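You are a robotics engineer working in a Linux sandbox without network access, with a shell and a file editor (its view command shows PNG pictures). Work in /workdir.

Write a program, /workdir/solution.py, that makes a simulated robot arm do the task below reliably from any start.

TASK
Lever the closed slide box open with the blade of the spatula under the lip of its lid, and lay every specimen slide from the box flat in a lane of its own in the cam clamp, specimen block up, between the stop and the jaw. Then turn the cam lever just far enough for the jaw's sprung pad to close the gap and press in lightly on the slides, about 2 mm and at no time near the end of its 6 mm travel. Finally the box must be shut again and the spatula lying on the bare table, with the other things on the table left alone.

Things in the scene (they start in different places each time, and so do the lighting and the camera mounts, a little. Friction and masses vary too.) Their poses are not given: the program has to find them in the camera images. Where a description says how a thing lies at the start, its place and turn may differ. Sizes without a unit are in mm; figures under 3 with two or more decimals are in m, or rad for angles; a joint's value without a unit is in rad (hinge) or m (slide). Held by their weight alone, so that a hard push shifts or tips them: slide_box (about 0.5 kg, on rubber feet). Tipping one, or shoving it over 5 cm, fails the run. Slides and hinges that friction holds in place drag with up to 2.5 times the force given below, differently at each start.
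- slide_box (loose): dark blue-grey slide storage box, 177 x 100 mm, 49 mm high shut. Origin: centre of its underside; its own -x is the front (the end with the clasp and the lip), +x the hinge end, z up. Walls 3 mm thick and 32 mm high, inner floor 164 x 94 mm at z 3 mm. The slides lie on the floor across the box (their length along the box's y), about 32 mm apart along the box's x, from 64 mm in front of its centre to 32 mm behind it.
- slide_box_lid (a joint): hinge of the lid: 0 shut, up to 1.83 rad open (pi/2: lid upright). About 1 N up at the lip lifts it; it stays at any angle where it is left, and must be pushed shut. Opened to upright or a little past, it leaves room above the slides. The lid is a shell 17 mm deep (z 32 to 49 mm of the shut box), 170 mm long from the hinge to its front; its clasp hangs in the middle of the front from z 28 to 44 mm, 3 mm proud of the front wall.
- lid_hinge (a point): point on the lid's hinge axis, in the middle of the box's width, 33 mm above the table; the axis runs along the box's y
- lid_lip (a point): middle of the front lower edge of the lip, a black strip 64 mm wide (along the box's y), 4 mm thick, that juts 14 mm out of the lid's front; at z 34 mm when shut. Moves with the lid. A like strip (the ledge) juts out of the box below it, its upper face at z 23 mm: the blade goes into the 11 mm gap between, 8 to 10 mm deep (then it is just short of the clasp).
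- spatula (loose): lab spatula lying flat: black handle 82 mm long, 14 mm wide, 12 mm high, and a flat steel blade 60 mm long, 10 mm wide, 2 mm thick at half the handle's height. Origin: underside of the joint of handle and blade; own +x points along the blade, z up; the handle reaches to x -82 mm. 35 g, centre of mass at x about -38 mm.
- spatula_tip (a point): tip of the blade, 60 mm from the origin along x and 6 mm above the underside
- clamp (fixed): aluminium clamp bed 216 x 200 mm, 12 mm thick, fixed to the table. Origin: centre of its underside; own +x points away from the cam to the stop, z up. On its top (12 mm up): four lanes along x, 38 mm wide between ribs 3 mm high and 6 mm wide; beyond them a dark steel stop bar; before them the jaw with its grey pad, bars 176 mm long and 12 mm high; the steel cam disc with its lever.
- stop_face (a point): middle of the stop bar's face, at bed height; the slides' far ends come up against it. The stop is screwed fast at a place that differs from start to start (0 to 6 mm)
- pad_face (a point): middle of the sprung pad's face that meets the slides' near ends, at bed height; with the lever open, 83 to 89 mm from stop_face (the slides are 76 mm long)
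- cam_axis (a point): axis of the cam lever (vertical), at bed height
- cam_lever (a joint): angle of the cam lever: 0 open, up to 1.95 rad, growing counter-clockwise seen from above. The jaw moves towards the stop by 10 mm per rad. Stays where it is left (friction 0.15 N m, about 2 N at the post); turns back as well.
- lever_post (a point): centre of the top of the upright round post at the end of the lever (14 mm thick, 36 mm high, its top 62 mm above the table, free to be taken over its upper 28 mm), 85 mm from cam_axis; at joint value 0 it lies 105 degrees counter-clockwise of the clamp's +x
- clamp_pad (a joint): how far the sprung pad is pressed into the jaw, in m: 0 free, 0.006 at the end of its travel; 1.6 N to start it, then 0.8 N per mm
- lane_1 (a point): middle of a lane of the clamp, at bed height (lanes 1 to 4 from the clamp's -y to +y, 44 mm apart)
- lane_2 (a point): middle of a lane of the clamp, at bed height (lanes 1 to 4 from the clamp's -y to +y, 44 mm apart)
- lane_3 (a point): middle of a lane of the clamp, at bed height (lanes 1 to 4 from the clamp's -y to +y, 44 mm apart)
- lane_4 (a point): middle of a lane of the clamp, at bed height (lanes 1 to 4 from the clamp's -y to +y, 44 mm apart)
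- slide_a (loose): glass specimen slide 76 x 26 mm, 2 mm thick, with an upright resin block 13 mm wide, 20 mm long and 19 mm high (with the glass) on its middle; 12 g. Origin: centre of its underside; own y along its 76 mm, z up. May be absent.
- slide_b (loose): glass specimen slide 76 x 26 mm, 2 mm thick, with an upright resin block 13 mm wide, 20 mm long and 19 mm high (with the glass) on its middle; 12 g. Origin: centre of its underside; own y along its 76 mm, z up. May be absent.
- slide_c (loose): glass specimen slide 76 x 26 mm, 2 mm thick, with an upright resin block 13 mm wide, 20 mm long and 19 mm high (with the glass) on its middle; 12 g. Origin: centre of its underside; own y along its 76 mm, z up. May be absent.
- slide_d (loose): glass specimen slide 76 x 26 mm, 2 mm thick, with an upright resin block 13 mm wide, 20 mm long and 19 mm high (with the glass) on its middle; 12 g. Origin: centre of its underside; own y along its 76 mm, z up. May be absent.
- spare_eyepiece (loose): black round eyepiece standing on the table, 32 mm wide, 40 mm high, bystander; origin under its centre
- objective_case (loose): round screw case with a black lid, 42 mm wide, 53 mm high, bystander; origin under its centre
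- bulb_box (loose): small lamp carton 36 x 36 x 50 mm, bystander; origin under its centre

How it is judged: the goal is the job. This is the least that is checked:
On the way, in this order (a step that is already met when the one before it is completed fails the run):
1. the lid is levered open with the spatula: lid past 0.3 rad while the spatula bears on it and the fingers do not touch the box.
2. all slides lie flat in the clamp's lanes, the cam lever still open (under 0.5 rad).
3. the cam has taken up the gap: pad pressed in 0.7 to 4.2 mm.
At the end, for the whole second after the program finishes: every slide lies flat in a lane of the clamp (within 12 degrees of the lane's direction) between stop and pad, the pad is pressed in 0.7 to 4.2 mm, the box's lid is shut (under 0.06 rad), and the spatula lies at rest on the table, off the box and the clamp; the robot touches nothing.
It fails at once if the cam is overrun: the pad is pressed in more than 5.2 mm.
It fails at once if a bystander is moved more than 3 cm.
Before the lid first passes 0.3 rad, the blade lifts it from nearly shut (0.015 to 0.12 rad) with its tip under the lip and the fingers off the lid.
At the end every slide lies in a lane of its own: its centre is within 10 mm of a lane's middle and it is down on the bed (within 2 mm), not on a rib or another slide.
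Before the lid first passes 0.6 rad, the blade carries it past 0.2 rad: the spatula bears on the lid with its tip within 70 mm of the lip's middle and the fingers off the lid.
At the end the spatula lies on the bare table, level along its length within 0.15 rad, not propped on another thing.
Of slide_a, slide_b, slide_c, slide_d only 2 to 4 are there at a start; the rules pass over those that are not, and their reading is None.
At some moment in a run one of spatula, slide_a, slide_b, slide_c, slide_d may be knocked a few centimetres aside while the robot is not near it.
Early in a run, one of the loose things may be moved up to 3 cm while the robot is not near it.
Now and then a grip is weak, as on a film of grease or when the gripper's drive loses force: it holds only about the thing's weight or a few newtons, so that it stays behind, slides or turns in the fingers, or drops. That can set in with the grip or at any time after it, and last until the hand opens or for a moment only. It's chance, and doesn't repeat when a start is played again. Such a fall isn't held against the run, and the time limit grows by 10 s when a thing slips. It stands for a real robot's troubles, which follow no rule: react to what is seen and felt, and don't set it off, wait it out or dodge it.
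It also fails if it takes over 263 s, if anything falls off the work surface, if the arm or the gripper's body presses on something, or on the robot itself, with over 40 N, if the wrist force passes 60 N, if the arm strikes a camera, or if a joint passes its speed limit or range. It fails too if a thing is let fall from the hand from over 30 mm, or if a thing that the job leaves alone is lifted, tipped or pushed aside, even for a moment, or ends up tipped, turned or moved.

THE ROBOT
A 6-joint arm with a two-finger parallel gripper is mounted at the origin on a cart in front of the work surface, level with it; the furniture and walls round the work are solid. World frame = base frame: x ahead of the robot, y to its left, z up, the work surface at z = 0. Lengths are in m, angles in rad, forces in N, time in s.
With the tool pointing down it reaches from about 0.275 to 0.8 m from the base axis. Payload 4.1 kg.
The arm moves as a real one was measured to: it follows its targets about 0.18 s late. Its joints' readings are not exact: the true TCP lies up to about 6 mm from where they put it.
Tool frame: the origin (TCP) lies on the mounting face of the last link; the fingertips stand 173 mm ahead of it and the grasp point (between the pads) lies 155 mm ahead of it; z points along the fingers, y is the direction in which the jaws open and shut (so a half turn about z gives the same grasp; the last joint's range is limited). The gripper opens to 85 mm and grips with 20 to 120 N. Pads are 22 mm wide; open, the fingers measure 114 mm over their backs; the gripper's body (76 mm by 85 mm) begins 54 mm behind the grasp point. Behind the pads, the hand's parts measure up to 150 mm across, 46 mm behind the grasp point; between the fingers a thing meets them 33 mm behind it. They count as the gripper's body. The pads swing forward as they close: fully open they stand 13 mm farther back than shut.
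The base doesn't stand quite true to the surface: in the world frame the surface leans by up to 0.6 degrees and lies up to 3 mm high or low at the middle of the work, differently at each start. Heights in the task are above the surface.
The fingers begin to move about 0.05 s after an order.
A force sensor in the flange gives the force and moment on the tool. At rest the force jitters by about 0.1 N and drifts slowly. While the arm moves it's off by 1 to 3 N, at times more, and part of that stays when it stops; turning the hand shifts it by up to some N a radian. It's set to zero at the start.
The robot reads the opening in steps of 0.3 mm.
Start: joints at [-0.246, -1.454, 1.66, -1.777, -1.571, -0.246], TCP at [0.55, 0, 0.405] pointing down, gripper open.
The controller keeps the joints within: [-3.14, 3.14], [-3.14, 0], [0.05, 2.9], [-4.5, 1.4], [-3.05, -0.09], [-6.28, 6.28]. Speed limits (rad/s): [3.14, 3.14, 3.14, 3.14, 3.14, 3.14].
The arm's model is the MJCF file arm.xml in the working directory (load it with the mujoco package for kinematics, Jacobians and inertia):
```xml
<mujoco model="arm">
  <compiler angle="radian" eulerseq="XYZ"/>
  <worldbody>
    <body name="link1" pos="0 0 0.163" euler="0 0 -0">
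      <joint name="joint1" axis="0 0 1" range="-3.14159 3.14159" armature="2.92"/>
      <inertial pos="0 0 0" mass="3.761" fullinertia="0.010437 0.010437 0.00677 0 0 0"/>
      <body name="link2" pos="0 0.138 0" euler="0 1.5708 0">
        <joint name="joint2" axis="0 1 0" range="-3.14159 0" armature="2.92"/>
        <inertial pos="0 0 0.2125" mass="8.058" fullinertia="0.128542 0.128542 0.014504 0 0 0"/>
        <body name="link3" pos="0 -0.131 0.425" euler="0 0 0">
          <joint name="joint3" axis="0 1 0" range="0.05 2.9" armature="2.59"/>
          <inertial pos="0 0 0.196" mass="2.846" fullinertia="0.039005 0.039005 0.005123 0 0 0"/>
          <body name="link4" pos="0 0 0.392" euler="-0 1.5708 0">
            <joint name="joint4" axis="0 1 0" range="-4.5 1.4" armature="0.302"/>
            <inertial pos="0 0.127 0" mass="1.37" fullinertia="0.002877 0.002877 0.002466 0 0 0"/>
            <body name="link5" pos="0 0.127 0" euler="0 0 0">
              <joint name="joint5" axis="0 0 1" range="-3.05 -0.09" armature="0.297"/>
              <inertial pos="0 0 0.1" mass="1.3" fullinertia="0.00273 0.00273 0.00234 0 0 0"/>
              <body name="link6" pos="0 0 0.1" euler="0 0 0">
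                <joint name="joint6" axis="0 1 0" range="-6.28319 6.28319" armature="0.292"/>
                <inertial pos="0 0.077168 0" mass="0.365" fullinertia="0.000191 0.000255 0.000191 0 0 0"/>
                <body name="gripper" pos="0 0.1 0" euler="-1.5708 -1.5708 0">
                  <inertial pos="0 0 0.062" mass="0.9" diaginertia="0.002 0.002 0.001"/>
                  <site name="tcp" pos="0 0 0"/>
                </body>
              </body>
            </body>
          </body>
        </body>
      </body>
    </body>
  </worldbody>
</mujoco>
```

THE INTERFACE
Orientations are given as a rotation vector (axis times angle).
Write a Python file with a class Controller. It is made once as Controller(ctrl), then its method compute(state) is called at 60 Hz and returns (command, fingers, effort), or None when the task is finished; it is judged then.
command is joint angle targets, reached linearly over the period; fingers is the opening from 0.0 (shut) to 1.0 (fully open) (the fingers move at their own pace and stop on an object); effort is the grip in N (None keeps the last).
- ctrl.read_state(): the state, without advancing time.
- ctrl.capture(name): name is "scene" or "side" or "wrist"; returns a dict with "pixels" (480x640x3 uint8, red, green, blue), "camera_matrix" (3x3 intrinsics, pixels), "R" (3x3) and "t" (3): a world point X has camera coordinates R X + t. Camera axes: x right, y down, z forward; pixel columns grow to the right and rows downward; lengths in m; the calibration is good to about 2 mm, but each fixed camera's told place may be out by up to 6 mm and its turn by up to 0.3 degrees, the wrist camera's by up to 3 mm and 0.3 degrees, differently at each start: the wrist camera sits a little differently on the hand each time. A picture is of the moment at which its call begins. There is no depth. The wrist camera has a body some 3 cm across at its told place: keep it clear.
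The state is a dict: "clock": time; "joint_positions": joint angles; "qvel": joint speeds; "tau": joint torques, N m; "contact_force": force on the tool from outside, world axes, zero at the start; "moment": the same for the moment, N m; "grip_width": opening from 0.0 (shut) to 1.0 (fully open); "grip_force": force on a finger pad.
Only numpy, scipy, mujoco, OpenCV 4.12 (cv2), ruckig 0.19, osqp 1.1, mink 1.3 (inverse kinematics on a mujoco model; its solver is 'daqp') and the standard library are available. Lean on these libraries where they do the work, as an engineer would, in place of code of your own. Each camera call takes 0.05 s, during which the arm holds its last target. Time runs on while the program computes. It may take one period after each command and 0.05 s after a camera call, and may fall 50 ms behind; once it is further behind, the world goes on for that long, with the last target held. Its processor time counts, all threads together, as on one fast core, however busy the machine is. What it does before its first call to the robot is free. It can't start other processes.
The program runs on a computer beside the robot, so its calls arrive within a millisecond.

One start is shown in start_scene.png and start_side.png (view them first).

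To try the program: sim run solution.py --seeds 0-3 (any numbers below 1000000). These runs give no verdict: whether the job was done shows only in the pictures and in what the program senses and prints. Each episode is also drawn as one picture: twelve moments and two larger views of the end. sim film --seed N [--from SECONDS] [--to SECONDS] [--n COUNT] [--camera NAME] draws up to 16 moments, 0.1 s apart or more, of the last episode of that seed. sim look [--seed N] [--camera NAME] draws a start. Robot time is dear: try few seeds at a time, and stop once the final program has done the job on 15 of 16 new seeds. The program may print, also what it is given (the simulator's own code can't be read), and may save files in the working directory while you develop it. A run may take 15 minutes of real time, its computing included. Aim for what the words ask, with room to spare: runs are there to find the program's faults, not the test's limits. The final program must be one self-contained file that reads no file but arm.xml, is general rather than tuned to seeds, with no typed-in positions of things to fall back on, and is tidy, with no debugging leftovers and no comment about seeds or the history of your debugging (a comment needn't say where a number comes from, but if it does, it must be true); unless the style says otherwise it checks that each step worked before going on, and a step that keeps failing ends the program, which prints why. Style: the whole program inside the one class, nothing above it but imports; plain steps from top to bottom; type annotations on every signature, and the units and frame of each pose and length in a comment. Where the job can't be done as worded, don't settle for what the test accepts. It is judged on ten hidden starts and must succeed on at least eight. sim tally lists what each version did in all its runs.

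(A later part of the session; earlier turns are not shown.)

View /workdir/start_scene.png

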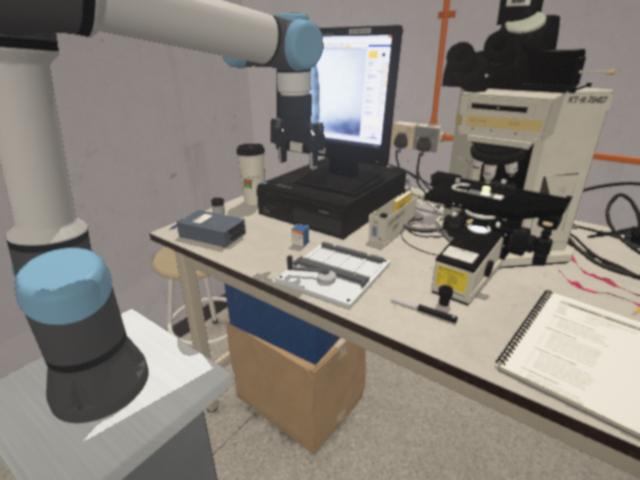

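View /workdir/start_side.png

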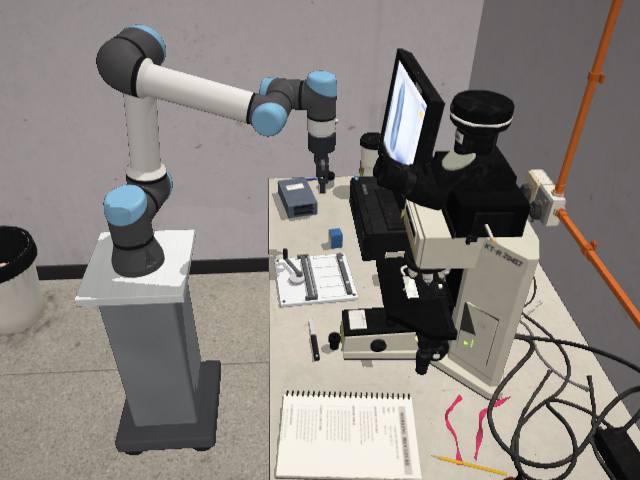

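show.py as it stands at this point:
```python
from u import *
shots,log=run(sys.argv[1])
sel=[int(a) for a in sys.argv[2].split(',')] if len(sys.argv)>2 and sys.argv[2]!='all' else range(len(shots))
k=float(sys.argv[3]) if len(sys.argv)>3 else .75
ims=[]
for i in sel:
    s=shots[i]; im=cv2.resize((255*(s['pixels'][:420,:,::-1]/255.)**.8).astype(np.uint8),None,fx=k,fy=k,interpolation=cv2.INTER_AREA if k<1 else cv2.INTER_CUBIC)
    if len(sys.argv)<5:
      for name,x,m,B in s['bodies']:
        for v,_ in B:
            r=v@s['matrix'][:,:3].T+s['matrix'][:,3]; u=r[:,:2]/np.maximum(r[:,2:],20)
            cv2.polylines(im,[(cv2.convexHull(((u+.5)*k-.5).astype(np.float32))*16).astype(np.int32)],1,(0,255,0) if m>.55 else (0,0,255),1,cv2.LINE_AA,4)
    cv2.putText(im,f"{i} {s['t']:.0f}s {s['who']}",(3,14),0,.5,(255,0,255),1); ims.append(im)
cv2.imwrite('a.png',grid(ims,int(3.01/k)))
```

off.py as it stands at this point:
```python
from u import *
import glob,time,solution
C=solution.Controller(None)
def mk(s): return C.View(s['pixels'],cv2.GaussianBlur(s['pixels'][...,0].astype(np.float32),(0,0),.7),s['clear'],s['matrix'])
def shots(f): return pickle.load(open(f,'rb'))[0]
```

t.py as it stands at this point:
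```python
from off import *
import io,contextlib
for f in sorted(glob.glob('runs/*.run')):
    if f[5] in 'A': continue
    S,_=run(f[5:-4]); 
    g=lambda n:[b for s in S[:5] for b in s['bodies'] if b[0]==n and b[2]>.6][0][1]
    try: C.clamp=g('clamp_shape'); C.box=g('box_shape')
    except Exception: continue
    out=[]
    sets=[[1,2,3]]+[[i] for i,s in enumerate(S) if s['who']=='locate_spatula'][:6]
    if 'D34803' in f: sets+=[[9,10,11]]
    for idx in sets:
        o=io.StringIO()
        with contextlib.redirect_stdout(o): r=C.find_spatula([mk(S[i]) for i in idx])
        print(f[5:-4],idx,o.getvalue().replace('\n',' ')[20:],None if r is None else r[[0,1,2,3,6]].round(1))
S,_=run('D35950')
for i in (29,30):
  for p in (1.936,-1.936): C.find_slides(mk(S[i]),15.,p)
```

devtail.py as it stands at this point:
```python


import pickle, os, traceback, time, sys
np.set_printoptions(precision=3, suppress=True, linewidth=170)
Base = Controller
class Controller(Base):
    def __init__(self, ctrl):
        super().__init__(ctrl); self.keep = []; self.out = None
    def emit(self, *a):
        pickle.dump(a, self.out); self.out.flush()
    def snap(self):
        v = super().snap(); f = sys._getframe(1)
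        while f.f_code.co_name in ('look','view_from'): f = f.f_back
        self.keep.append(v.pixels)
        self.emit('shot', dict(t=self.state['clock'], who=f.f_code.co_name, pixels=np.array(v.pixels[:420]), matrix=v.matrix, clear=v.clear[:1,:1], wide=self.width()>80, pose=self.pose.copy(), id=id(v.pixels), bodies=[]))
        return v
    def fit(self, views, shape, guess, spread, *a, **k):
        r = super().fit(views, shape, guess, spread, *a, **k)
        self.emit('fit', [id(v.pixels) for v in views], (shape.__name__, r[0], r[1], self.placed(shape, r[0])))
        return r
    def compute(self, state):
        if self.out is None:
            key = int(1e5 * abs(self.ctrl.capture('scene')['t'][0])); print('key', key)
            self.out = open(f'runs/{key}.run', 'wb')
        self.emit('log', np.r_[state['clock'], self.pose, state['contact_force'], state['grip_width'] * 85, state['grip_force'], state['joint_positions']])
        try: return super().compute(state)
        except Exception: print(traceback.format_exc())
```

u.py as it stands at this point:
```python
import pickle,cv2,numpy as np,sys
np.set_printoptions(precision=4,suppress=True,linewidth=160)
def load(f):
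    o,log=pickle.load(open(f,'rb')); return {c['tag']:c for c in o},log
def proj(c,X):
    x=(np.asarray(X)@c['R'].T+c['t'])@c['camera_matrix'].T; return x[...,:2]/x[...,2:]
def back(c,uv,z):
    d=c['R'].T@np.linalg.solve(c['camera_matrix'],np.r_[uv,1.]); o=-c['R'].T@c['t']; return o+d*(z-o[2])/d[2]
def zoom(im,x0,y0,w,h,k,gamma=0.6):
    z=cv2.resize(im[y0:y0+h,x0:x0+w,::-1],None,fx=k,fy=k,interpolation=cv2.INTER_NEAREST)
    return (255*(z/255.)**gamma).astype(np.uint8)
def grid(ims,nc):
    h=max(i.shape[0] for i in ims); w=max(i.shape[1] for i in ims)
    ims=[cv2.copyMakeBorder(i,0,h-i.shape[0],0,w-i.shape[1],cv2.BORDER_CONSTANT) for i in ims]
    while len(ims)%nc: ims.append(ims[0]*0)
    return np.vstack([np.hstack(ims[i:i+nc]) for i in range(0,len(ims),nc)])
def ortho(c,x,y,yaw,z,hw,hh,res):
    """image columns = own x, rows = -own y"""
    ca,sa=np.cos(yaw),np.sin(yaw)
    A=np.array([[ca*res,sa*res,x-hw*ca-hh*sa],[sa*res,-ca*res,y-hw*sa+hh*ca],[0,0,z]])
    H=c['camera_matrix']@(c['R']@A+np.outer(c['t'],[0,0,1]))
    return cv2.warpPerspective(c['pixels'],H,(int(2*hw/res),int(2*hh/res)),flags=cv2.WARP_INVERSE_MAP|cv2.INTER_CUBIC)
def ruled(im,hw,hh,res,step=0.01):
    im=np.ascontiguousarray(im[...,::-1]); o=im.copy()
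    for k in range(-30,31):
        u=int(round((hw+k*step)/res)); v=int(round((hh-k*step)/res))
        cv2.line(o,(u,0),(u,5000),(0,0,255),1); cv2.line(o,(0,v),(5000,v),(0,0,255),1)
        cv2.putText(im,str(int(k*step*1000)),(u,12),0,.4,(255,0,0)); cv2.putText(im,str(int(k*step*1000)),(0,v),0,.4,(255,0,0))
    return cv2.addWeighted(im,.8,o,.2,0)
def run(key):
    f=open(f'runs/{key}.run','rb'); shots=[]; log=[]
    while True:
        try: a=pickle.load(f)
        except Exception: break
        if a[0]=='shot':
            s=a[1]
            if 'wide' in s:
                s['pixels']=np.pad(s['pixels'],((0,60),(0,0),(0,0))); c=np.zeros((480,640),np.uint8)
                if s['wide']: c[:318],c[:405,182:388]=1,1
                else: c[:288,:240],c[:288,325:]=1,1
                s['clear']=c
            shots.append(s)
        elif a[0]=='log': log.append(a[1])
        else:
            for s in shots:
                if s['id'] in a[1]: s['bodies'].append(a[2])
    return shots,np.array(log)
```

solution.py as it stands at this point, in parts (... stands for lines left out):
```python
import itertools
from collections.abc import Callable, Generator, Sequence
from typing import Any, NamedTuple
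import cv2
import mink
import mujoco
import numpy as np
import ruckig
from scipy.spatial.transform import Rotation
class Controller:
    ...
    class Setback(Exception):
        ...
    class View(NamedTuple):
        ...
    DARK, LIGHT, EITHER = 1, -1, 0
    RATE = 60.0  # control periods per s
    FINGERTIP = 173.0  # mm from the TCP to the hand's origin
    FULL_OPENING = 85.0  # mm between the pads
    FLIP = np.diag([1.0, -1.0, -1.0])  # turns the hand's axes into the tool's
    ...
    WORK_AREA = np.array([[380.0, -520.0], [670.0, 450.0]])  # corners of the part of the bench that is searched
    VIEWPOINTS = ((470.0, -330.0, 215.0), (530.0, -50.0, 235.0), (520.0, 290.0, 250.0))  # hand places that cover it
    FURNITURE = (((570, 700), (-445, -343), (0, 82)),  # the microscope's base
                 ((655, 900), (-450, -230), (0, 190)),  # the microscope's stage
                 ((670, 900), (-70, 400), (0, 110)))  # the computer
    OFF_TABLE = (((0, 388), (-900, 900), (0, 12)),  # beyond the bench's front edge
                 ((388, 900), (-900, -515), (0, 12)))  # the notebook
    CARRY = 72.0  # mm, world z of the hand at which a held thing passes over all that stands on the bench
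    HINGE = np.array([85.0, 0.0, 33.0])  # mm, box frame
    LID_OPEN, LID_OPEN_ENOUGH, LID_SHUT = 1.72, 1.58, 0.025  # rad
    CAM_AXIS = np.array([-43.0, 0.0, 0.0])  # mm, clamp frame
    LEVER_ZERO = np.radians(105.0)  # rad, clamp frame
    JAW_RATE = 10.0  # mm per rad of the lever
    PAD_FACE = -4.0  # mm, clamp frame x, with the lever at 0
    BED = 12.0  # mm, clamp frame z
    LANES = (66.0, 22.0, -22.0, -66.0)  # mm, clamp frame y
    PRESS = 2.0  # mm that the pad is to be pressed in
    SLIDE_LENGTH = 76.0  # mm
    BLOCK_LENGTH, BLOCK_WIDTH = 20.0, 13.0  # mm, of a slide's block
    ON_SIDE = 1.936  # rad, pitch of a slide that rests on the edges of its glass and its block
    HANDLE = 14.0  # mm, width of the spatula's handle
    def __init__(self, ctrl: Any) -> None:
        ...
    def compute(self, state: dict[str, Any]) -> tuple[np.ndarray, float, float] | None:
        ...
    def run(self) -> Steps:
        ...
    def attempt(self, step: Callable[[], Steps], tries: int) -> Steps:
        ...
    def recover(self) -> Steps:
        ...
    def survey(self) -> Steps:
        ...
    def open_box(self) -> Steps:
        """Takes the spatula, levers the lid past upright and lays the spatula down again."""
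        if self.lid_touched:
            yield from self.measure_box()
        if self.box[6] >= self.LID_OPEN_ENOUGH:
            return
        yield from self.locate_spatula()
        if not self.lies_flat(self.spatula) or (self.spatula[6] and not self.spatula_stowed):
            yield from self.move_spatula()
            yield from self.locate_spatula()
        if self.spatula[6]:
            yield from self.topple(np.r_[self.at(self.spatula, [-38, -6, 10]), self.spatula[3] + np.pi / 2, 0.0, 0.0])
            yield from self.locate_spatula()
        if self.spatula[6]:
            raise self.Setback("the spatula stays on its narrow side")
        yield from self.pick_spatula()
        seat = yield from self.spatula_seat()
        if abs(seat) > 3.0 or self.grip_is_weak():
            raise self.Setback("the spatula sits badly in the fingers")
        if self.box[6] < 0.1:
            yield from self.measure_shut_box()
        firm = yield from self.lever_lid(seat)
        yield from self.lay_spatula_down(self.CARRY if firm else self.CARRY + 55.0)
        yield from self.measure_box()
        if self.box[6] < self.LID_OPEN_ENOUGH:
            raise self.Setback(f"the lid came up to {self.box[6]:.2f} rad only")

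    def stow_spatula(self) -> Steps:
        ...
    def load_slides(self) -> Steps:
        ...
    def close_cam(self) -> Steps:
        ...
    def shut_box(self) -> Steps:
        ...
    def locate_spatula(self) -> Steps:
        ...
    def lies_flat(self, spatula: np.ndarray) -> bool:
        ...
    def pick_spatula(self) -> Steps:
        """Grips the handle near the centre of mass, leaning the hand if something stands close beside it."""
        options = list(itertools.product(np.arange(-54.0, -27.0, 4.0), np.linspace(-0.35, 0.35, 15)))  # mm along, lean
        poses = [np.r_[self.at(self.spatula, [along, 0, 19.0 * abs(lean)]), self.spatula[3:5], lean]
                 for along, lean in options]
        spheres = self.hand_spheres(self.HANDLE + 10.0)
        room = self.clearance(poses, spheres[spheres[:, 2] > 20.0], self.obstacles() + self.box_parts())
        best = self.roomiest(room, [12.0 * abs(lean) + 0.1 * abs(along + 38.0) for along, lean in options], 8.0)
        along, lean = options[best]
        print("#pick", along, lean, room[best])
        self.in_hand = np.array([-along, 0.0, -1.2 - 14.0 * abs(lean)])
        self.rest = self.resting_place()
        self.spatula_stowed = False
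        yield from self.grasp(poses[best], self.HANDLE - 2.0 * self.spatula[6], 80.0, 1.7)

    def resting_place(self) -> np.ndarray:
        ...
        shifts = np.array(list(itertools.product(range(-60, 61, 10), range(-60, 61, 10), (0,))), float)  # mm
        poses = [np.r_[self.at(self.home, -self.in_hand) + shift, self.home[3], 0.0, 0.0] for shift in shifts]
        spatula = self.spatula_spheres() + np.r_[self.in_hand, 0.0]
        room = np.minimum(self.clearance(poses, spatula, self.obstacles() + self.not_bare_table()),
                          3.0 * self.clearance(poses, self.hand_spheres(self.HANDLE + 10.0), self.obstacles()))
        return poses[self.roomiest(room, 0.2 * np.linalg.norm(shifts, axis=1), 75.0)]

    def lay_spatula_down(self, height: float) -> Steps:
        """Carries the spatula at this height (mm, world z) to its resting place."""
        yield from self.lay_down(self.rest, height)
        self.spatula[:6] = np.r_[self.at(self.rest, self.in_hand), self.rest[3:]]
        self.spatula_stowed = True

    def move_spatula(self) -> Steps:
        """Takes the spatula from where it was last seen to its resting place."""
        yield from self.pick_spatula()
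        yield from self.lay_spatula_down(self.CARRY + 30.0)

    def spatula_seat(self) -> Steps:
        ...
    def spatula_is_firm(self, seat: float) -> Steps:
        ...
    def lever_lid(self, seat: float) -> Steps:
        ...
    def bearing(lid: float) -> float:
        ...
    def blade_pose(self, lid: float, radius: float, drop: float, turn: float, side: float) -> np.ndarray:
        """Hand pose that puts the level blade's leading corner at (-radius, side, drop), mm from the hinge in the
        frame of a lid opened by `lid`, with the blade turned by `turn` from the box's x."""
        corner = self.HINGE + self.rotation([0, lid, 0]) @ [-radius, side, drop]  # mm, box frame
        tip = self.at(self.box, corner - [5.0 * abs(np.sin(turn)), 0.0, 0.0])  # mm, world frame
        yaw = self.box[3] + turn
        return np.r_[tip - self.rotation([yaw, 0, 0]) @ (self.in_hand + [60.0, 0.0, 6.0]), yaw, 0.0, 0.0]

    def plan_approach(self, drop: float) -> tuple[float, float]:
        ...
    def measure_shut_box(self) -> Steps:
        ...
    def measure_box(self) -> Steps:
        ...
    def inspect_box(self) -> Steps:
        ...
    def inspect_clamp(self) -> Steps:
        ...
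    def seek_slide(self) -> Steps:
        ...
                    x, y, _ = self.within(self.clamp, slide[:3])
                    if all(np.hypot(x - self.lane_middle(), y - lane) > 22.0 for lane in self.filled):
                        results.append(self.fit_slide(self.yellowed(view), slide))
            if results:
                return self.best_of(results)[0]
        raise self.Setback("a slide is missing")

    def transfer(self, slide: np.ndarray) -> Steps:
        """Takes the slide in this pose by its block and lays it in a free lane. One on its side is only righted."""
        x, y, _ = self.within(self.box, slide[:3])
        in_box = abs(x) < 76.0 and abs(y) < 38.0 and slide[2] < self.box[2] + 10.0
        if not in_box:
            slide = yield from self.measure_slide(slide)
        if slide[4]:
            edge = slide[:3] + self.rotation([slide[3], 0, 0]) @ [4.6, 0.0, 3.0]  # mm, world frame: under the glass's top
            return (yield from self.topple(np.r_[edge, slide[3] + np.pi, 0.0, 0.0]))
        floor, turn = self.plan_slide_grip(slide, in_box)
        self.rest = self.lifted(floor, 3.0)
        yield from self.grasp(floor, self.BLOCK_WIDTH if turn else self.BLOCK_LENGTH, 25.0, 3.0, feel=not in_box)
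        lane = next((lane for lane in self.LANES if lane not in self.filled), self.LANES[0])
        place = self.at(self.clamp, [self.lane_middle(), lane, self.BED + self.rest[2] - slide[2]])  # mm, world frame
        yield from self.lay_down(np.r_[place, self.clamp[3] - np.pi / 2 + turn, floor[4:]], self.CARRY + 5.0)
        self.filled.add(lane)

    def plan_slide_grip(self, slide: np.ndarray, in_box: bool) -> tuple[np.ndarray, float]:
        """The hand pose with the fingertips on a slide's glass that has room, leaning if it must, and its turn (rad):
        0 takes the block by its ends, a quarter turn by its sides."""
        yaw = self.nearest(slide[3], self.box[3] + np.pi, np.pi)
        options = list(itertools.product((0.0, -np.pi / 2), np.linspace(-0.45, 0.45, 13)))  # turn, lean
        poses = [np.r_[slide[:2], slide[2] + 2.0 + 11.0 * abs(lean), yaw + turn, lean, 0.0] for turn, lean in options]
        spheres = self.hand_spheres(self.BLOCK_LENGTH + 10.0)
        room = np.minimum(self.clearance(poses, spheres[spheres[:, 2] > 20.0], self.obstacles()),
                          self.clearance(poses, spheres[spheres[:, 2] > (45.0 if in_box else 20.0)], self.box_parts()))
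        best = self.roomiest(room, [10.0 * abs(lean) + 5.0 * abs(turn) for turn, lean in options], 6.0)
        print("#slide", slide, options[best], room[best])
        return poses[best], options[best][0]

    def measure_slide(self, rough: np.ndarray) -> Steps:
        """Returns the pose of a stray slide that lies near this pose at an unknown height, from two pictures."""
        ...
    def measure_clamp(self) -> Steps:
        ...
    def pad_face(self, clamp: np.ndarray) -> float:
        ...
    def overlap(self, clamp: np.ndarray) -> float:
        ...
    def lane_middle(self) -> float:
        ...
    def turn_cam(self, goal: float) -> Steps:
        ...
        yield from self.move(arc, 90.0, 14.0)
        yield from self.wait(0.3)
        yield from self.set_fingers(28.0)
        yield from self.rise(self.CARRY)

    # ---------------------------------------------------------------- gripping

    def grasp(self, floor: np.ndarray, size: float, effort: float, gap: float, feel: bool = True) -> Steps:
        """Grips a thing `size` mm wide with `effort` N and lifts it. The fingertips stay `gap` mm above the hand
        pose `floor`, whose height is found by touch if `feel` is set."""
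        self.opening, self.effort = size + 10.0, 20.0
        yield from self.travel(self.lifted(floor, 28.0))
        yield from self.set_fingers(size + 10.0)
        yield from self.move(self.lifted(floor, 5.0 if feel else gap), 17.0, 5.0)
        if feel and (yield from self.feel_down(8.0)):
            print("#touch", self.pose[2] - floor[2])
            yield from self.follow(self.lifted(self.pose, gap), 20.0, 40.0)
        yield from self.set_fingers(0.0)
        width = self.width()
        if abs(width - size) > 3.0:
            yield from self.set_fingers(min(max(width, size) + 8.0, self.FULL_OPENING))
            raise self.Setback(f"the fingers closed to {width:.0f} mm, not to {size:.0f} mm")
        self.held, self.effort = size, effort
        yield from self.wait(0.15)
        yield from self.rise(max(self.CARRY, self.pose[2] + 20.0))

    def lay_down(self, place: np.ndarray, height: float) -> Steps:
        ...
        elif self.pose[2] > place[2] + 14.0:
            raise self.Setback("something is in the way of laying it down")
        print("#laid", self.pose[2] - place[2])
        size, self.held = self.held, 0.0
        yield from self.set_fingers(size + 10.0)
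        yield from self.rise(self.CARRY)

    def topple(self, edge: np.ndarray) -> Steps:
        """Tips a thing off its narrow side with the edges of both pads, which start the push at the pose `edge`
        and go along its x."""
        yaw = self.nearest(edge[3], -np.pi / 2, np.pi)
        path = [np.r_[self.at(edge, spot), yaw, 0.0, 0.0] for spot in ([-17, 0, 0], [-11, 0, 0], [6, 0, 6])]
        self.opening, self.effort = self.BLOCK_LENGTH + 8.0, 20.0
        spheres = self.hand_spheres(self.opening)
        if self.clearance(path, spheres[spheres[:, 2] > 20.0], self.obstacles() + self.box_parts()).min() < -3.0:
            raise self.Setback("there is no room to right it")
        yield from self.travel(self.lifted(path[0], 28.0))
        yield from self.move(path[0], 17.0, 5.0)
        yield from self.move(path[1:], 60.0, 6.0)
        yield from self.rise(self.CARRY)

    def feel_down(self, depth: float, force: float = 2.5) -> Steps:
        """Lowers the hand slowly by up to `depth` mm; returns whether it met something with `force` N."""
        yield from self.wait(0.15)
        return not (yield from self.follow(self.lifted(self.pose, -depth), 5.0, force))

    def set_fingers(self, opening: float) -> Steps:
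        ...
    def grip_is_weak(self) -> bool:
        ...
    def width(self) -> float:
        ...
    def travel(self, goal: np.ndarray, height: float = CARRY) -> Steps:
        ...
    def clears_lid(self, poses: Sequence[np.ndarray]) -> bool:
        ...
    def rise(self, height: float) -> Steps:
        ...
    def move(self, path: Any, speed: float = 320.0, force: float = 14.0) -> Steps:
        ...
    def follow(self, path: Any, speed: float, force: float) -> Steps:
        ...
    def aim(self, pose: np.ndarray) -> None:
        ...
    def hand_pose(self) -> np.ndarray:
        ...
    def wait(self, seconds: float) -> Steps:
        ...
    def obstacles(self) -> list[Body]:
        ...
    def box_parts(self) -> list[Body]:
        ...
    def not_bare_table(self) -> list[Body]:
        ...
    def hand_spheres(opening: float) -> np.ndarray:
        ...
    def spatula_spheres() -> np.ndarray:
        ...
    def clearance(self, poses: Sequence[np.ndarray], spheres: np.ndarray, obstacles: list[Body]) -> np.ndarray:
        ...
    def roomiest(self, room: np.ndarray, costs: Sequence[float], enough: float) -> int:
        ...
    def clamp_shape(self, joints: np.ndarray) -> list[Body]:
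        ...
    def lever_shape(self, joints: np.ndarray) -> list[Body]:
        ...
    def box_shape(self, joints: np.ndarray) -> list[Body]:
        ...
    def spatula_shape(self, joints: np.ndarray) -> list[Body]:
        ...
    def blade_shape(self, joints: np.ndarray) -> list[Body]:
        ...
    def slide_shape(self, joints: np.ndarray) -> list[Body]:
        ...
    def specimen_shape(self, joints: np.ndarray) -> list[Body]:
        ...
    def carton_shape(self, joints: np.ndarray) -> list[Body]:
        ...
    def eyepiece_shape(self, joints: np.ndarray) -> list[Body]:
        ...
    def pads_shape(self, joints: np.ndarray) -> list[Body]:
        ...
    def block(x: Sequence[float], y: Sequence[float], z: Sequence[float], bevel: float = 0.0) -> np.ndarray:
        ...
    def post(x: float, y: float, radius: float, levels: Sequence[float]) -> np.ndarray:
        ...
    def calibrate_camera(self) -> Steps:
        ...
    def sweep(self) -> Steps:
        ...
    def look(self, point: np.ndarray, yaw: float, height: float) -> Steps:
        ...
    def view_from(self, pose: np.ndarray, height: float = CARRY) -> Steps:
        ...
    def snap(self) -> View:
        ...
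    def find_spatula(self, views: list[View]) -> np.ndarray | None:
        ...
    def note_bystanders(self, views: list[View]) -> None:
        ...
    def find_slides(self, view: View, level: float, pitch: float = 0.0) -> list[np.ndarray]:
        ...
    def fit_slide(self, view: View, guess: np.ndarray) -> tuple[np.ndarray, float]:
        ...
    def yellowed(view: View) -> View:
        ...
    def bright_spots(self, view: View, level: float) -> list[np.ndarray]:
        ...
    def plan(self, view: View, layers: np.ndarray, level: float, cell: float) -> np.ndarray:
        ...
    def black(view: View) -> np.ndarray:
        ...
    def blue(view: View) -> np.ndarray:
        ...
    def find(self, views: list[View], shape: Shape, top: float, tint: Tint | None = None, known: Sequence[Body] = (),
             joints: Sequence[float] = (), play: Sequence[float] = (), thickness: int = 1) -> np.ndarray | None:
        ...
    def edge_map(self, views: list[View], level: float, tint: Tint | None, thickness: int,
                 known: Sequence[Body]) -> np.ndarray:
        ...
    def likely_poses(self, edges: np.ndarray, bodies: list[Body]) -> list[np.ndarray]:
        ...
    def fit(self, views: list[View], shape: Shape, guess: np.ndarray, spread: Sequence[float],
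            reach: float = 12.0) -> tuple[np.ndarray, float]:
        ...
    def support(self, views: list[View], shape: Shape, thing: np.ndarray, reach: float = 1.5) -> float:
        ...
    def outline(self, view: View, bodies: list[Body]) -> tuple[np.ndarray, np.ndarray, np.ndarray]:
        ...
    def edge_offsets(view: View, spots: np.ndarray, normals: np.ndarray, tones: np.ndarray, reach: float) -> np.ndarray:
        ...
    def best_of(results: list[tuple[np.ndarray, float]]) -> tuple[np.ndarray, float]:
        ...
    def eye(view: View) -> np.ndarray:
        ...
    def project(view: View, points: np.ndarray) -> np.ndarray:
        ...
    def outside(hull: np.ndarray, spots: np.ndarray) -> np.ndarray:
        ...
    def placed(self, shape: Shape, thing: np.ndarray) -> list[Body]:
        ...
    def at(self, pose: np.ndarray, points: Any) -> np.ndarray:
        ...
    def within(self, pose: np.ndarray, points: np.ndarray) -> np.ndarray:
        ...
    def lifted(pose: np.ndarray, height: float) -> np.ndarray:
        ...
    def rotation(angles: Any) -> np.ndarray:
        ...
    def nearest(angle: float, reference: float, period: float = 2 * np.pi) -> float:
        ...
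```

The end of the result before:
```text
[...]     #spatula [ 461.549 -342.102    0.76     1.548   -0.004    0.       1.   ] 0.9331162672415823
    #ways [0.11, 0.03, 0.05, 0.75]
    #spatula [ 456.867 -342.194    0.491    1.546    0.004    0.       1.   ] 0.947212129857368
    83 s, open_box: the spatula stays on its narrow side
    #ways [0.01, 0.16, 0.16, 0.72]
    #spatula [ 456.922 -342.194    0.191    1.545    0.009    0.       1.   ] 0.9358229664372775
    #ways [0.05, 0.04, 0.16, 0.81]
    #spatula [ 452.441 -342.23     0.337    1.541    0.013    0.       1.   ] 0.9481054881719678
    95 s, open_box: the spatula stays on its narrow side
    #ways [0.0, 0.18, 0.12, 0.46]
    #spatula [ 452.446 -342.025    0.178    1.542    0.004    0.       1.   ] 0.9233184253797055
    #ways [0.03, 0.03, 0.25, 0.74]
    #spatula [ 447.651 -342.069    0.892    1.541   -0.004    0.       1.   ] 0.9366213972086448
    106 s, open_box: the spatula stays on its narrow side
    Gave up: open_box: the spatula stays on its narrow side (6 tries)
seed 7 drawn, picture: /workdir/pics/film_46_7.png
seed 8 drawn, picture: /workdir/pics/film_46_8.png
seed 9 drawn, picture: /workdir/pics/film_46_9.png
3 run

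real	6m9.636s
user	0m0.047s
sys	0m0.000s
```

```bash
cd /workdir && python - <<'E'
s=open('solution.py').read()
def rep(a,b,n=1):
    global s
    assert s.count(a)==n,(s.count(a),a)
    s=s.replace(a,b)
def between(a,b,new):
    global s
    i=s.index(a); j=s.index(b,i); s=s[:i]+new+s[j:]
between("    def topple(","    def feel_down(","")
between("        if not self.lies_flat(self.spatula) or (self.spatula[6]","        yield from self.pick_spatula()\n        seat",'''        if not self.lies_flat(self.spatula):
            yield from self.move_spatula()
            yield from self.locate_spatula()
''')
rep('''        if self.box[6] < 0.1:
            yield from self.measure_shut_box()
        firm = yield from self.lever_lid(seat)
        yield from self.lay_spatula_down(self.CARRY if firm else self.CARRY + 55.0)
''','''        yield from self.cross_clamp(self.CARRY)
        if self.box[6] < 0.1:
            yield from self.measure_shut_box()
        height = self.CARRY if (yield from self.lever_lid(seat)) else self.CARRY + 55.0  # a loose spatula may droop
        yield from self.cross_clamp(height)
        yield from self.lay_spatula_down(height)
''')
rep('''    def lay_spatula_down(''','''    def cross_clamp(self, height: float) -> Steps:
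        """Goes to the clamp's box side at `height` (mm, world z), which keeps the spatula's way off the bench's edge."""
        yield from self.travel(np.r_[self.at(self.clamp, [10, 90, 0])[:2], height, self.box[3], 0.0, 0.0], height)

    def lay_spatula_down(''')
rep('''        frame of a lid opened by `lid`, with the blade turned by `turn` from the box's x."""
        corner = self.HINGE + self.rotation([0, lid, 0]) @ [-radius, side, drop]  # mm, box frame
        tip = self.at(self.box, corner - [5.0 * abs(np.sin(turn)), 0.0, 0.0])  # mm, world frame
        yaw = self.box[3] + turn
        return np.r_[tip - self.rotation([yaw, 0, 0]) @ (self.in_hand + [60.0, 0.0, 6.0]), yaw, 0.0, 0.0]
''','''        frame of a lid opened by `lid`, with the blade turned by `turn` from the box's x. The hand leans far over
        if the spatula was taken up on its narrow side, so that the blade still fits under the lip."""
        corner = self.HINGE + self.rotation([0, lid, 0]) @ [-radius, side, drop]  # mm, box frame
        tip = self.at(self.box, corner - [5.0 * abs(np.sin(turn)), 0.0, 0.0])  # mm, world frame
        angles = [self.box[3] + turn, 0.0, -1.0 if self.spatula[6] else 0.0]
        return np.r_[tip - self.rotation(angles) @ (self.in_hand + [60.0, 0.0, 6.0 + self.spatula[6]]), angles]
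''')
between("    def transfer(","    def plan_slide_grip",'''    def transfer(self, slide: np.ndarray) -> Steps:
        """Takes the slide in this pose by its block and lays it in a free lane. One that lay on its side is set down
        on the edge of its glass, leaning so far that it falls flat."""
        x, y, _ = self.within(self.box, slide[:3])
        in_box = abs(x) < 76.0 and abs(y) < 38.0
        on_box_floor = in_box and not slide[4] and slide[2] < self.box[2] + 10.0
        if not on_box_floor:
            slide = yield from self.measure_slide(slide)
        floor, turn = self.plan_slide_grip(slide, in_box)
        self.rest = self.lifted(floor, 3.0)
        yield from self.grasp(floor, self.BLOCK_WIDTH if turn else self.BLOCK_LENGTH, 25.0, 3.0, not on_box_floor)
        lane = next((lane for lane in self.LANES if lane not in self.filled), self.LANES[0])
        beside, above, pitch = (-27.0, 19.0, -0.8) if slide[4] else (0.0, self.rest[2] - slide[2], floor[4])  # mm, rad
        place = self.at(self.clamp, [self.lane_middle(), lane + beside, self.BED + above])  # mm, world frame
        yield from self.lay_down(np.r_[place, self.clamp[3] - np.pi / 2 + turn, pitch, 0.0], self.CARRY + 5.0)
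        self.filled.add(lane)

''')
between("    def plan_slide_grip","        spheres = self.hand_spheres(self.BLOCK_LENGTH + 10.0)",'''    def plan_slide_grip(self, slide: np.ndarray, in_box: bool) -> tuple[np.ndarray, float]:
        """The hand pose with the fingertips at the foot of a slide's block that has room, leaning if it must, and its
        turn (rad): 0 takes the block by its ends, a quarter turn by its sides."""
        if slide[4]:
            foot, yaw, options = self.at(slide, [5.3, 0.0, 22.4]), slide[3], [(0.0, 0.0)]  # mm, world frame
        else:
            foot, yaw = self.at(slide, [0.0, 0.0, 2.0]), self.nearest(slide[3], self.box[3] + np.pi, np.pi)
            options = list(itertools.product((0.0, -np.pi / 2), np.linspace(-0.45, 0.45, 13)))  # turn, lean
        poses = [np.r_[foot + [0.0, 0.0, 11.0 * abs(lean)], yaw + turn, lean, 0.0] for turn, lean in options]
''')
rep("gap: float, feel: bool = True)","gap: float, feel: bool)")
rep("self.spatula[6], 80.0, 1.7)","self.spatula[6], 80.0, 1.7, feel=True)")
rep("25.0, 3.0, not on_box_floor)","25.0, 3.0, feel=not on_box_floor)")
open('solution.py','w').write(s)
d=open('devtail.py').read()
d=d.replace("pixels=np.array(v.pixels[:420])","png=cv2.imencode('.png',np.array(v.pixels[:420]))[1]")
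open('devtail.py','w').write(d)
u=open('u.py').read()
u=u.replace("            if 'wide' in s:\n","            if 'png' in s: s['pixels']=cv2.imdecode(s['png'],1)\n            if 'wide' in s:\n")
open('u.py','w').write(u)
E
python show.py 35950 all .5 x >/dev/null; python - <<'E'
from u import *
S,_=run('35950'); print([(i,s['who'][:9],round(s['t'])) for i,s in enumerate(S)][55:])
E
python show.py 35950 61,62,63,64,65,66 1
```

View /workdir/a.png

```text
[(55, 'seek_slid', 176), (56, 'measure_s', 179), (57, 'measure_s', 180), (58, 'measure_c', 188), (59, 'inspect_b', 190), (60, 'inspect_b', 191), (61, 'seek_slid', 192), (62, 'seek_slid', 196), (63, 'seek_slid', 198), (64, 'measure_c', 200), (65, 'inspect_b', 203), (66, 'inspect_b', 203), (67, 'seek_slid', 205), (68, 'seek_slid', 207), (69, 'seek_slid', 209), (70, 'measure_c', 212), (71, 'inspect_b', 214), (72, 'inspect_b', 215), (73, 'seek_slid', 216), (74, 'seek_slid', 219)]
```

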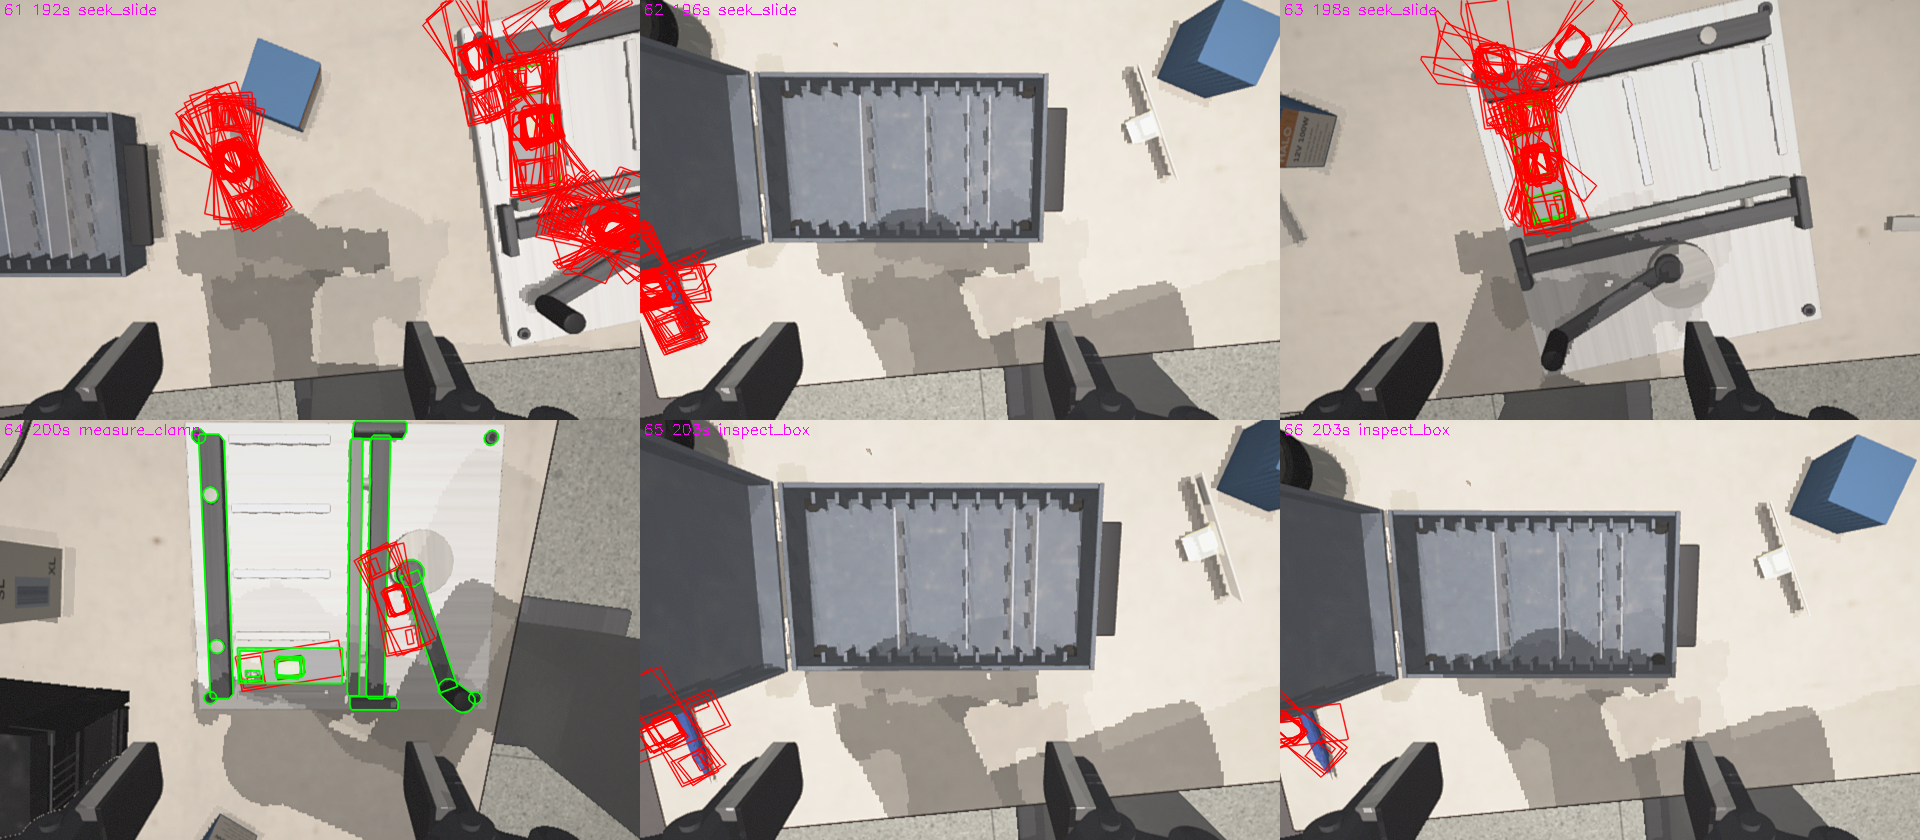

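```bash
cd /workdir && cp runs/35950.run runs/E35950.run; cat > t.py <<'E'
from off import *
S,_=run('E35950'); ims=[]
for i,s in enumerate(S):
    if s['who'] in ('seek_slide','measure_slide') and i in (31,32,33,55,56,57,61,62,67):
        print(i,s['who']); C.find_slides(mk(s),16.,1.936)
        v=C.yellowed(mk(s)); p=C.project(v,np.array([[555,100,10.]]))[0].astype(int); x0,y0=np.clip(p-[70,80],0,[500,260])
        ims+=[zoom(s['pixels'],x0,y0,140,160,2,2),zoom(np.dstack([np.clip(v.shade*1.4,0,255)]*3).astype(np.uint8),x0,y0,140,160,2,1)]
cv2.imwrite('a.png',grid(ims,6))
E
python t.py
```

View /workdir/a.png

```text
31 seek_slide
#spots [18.  7.  3.  2.]
#cand [ 480.4732 -142.3796   16.        0.4665] 0.36 0.36
#cand [548.8953 115.0839  16.       1.7887] 0.67 0.78
#cand [603.0483 -59.1957  16.       1.5913] 0.34 0.34
#cand [559.6515 -93.9608  16.       2.0532] 0.33 0.32
32 measure_slide
#spots [19.  6.  5.]
#cand [673.0353 225.895   16.      -3.1345] 0.42 0.37
#cand [640.7627 236.7862  16.       2.6486] 0.23 0.25
#cand [549.8125 115.7677  16.       1.854 ] 0.75 0.85
33 measure_slide
#spots [10.]
#cand [539.9628 132.4474  16.      -0.7885] 0.33 0.36
55 seek_slide
#spots [19. 10.  3.  2.]
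#cand [ 480.8362 -142.8376   16.        0.4659] 0.38 0.37
#cand [553.8775 100.0327  16.       1.7822] 0.59 0.7
#cand [600.949  -47.8425  16.      -1.4583] 0.36 0.45
#cand [556.7742 -81.9016  16.      -1.5525] 0.49 0.56
56 measure_slide
#spots [30.  2.]
#cand [673.0514 216.49    16.      -3.1216] 0.41 0.38
#cand [555.1867 100.3068  16.       1.8753] 0.76 0.87
57 measure_slide
#spots [9.]
#cand [545.3755 117.249   16.      -0.8031] 0.28 0.33
61 seek_slide
#spots [20. 10.  3.  2.]
#cand [ 480.5776 -142.1309   16.        0.4699] 0.35 0.35
#cand [554.7734  98.6012  16.       1.7644] 0.38 0.3
#cand [600.9971 -47.8658  16.      -1.4568] 0.34 0.43
#cand [556.7646 -81.8574  16.      -1.5511] 0.49 0.56
62 seek_slide
#spots [85.]
#cand [484.7723 445.0923  16.      -2.9981] 0.26 0.31
67 seek_slide
#spots [18. 11.  3.  2.]
#cand [ 480.7663 -142.6405   16.        0.4717] 0.35 0.35
#cand [554.9256  98.4112  16.       1.766 ] 0.4 0.32
#cand [599.0697 -47.1856  16.      -1.1045] 0.32 0.36
#cand [556.794  -81.8981  16.      -1.5517] 0.5 0.58
```

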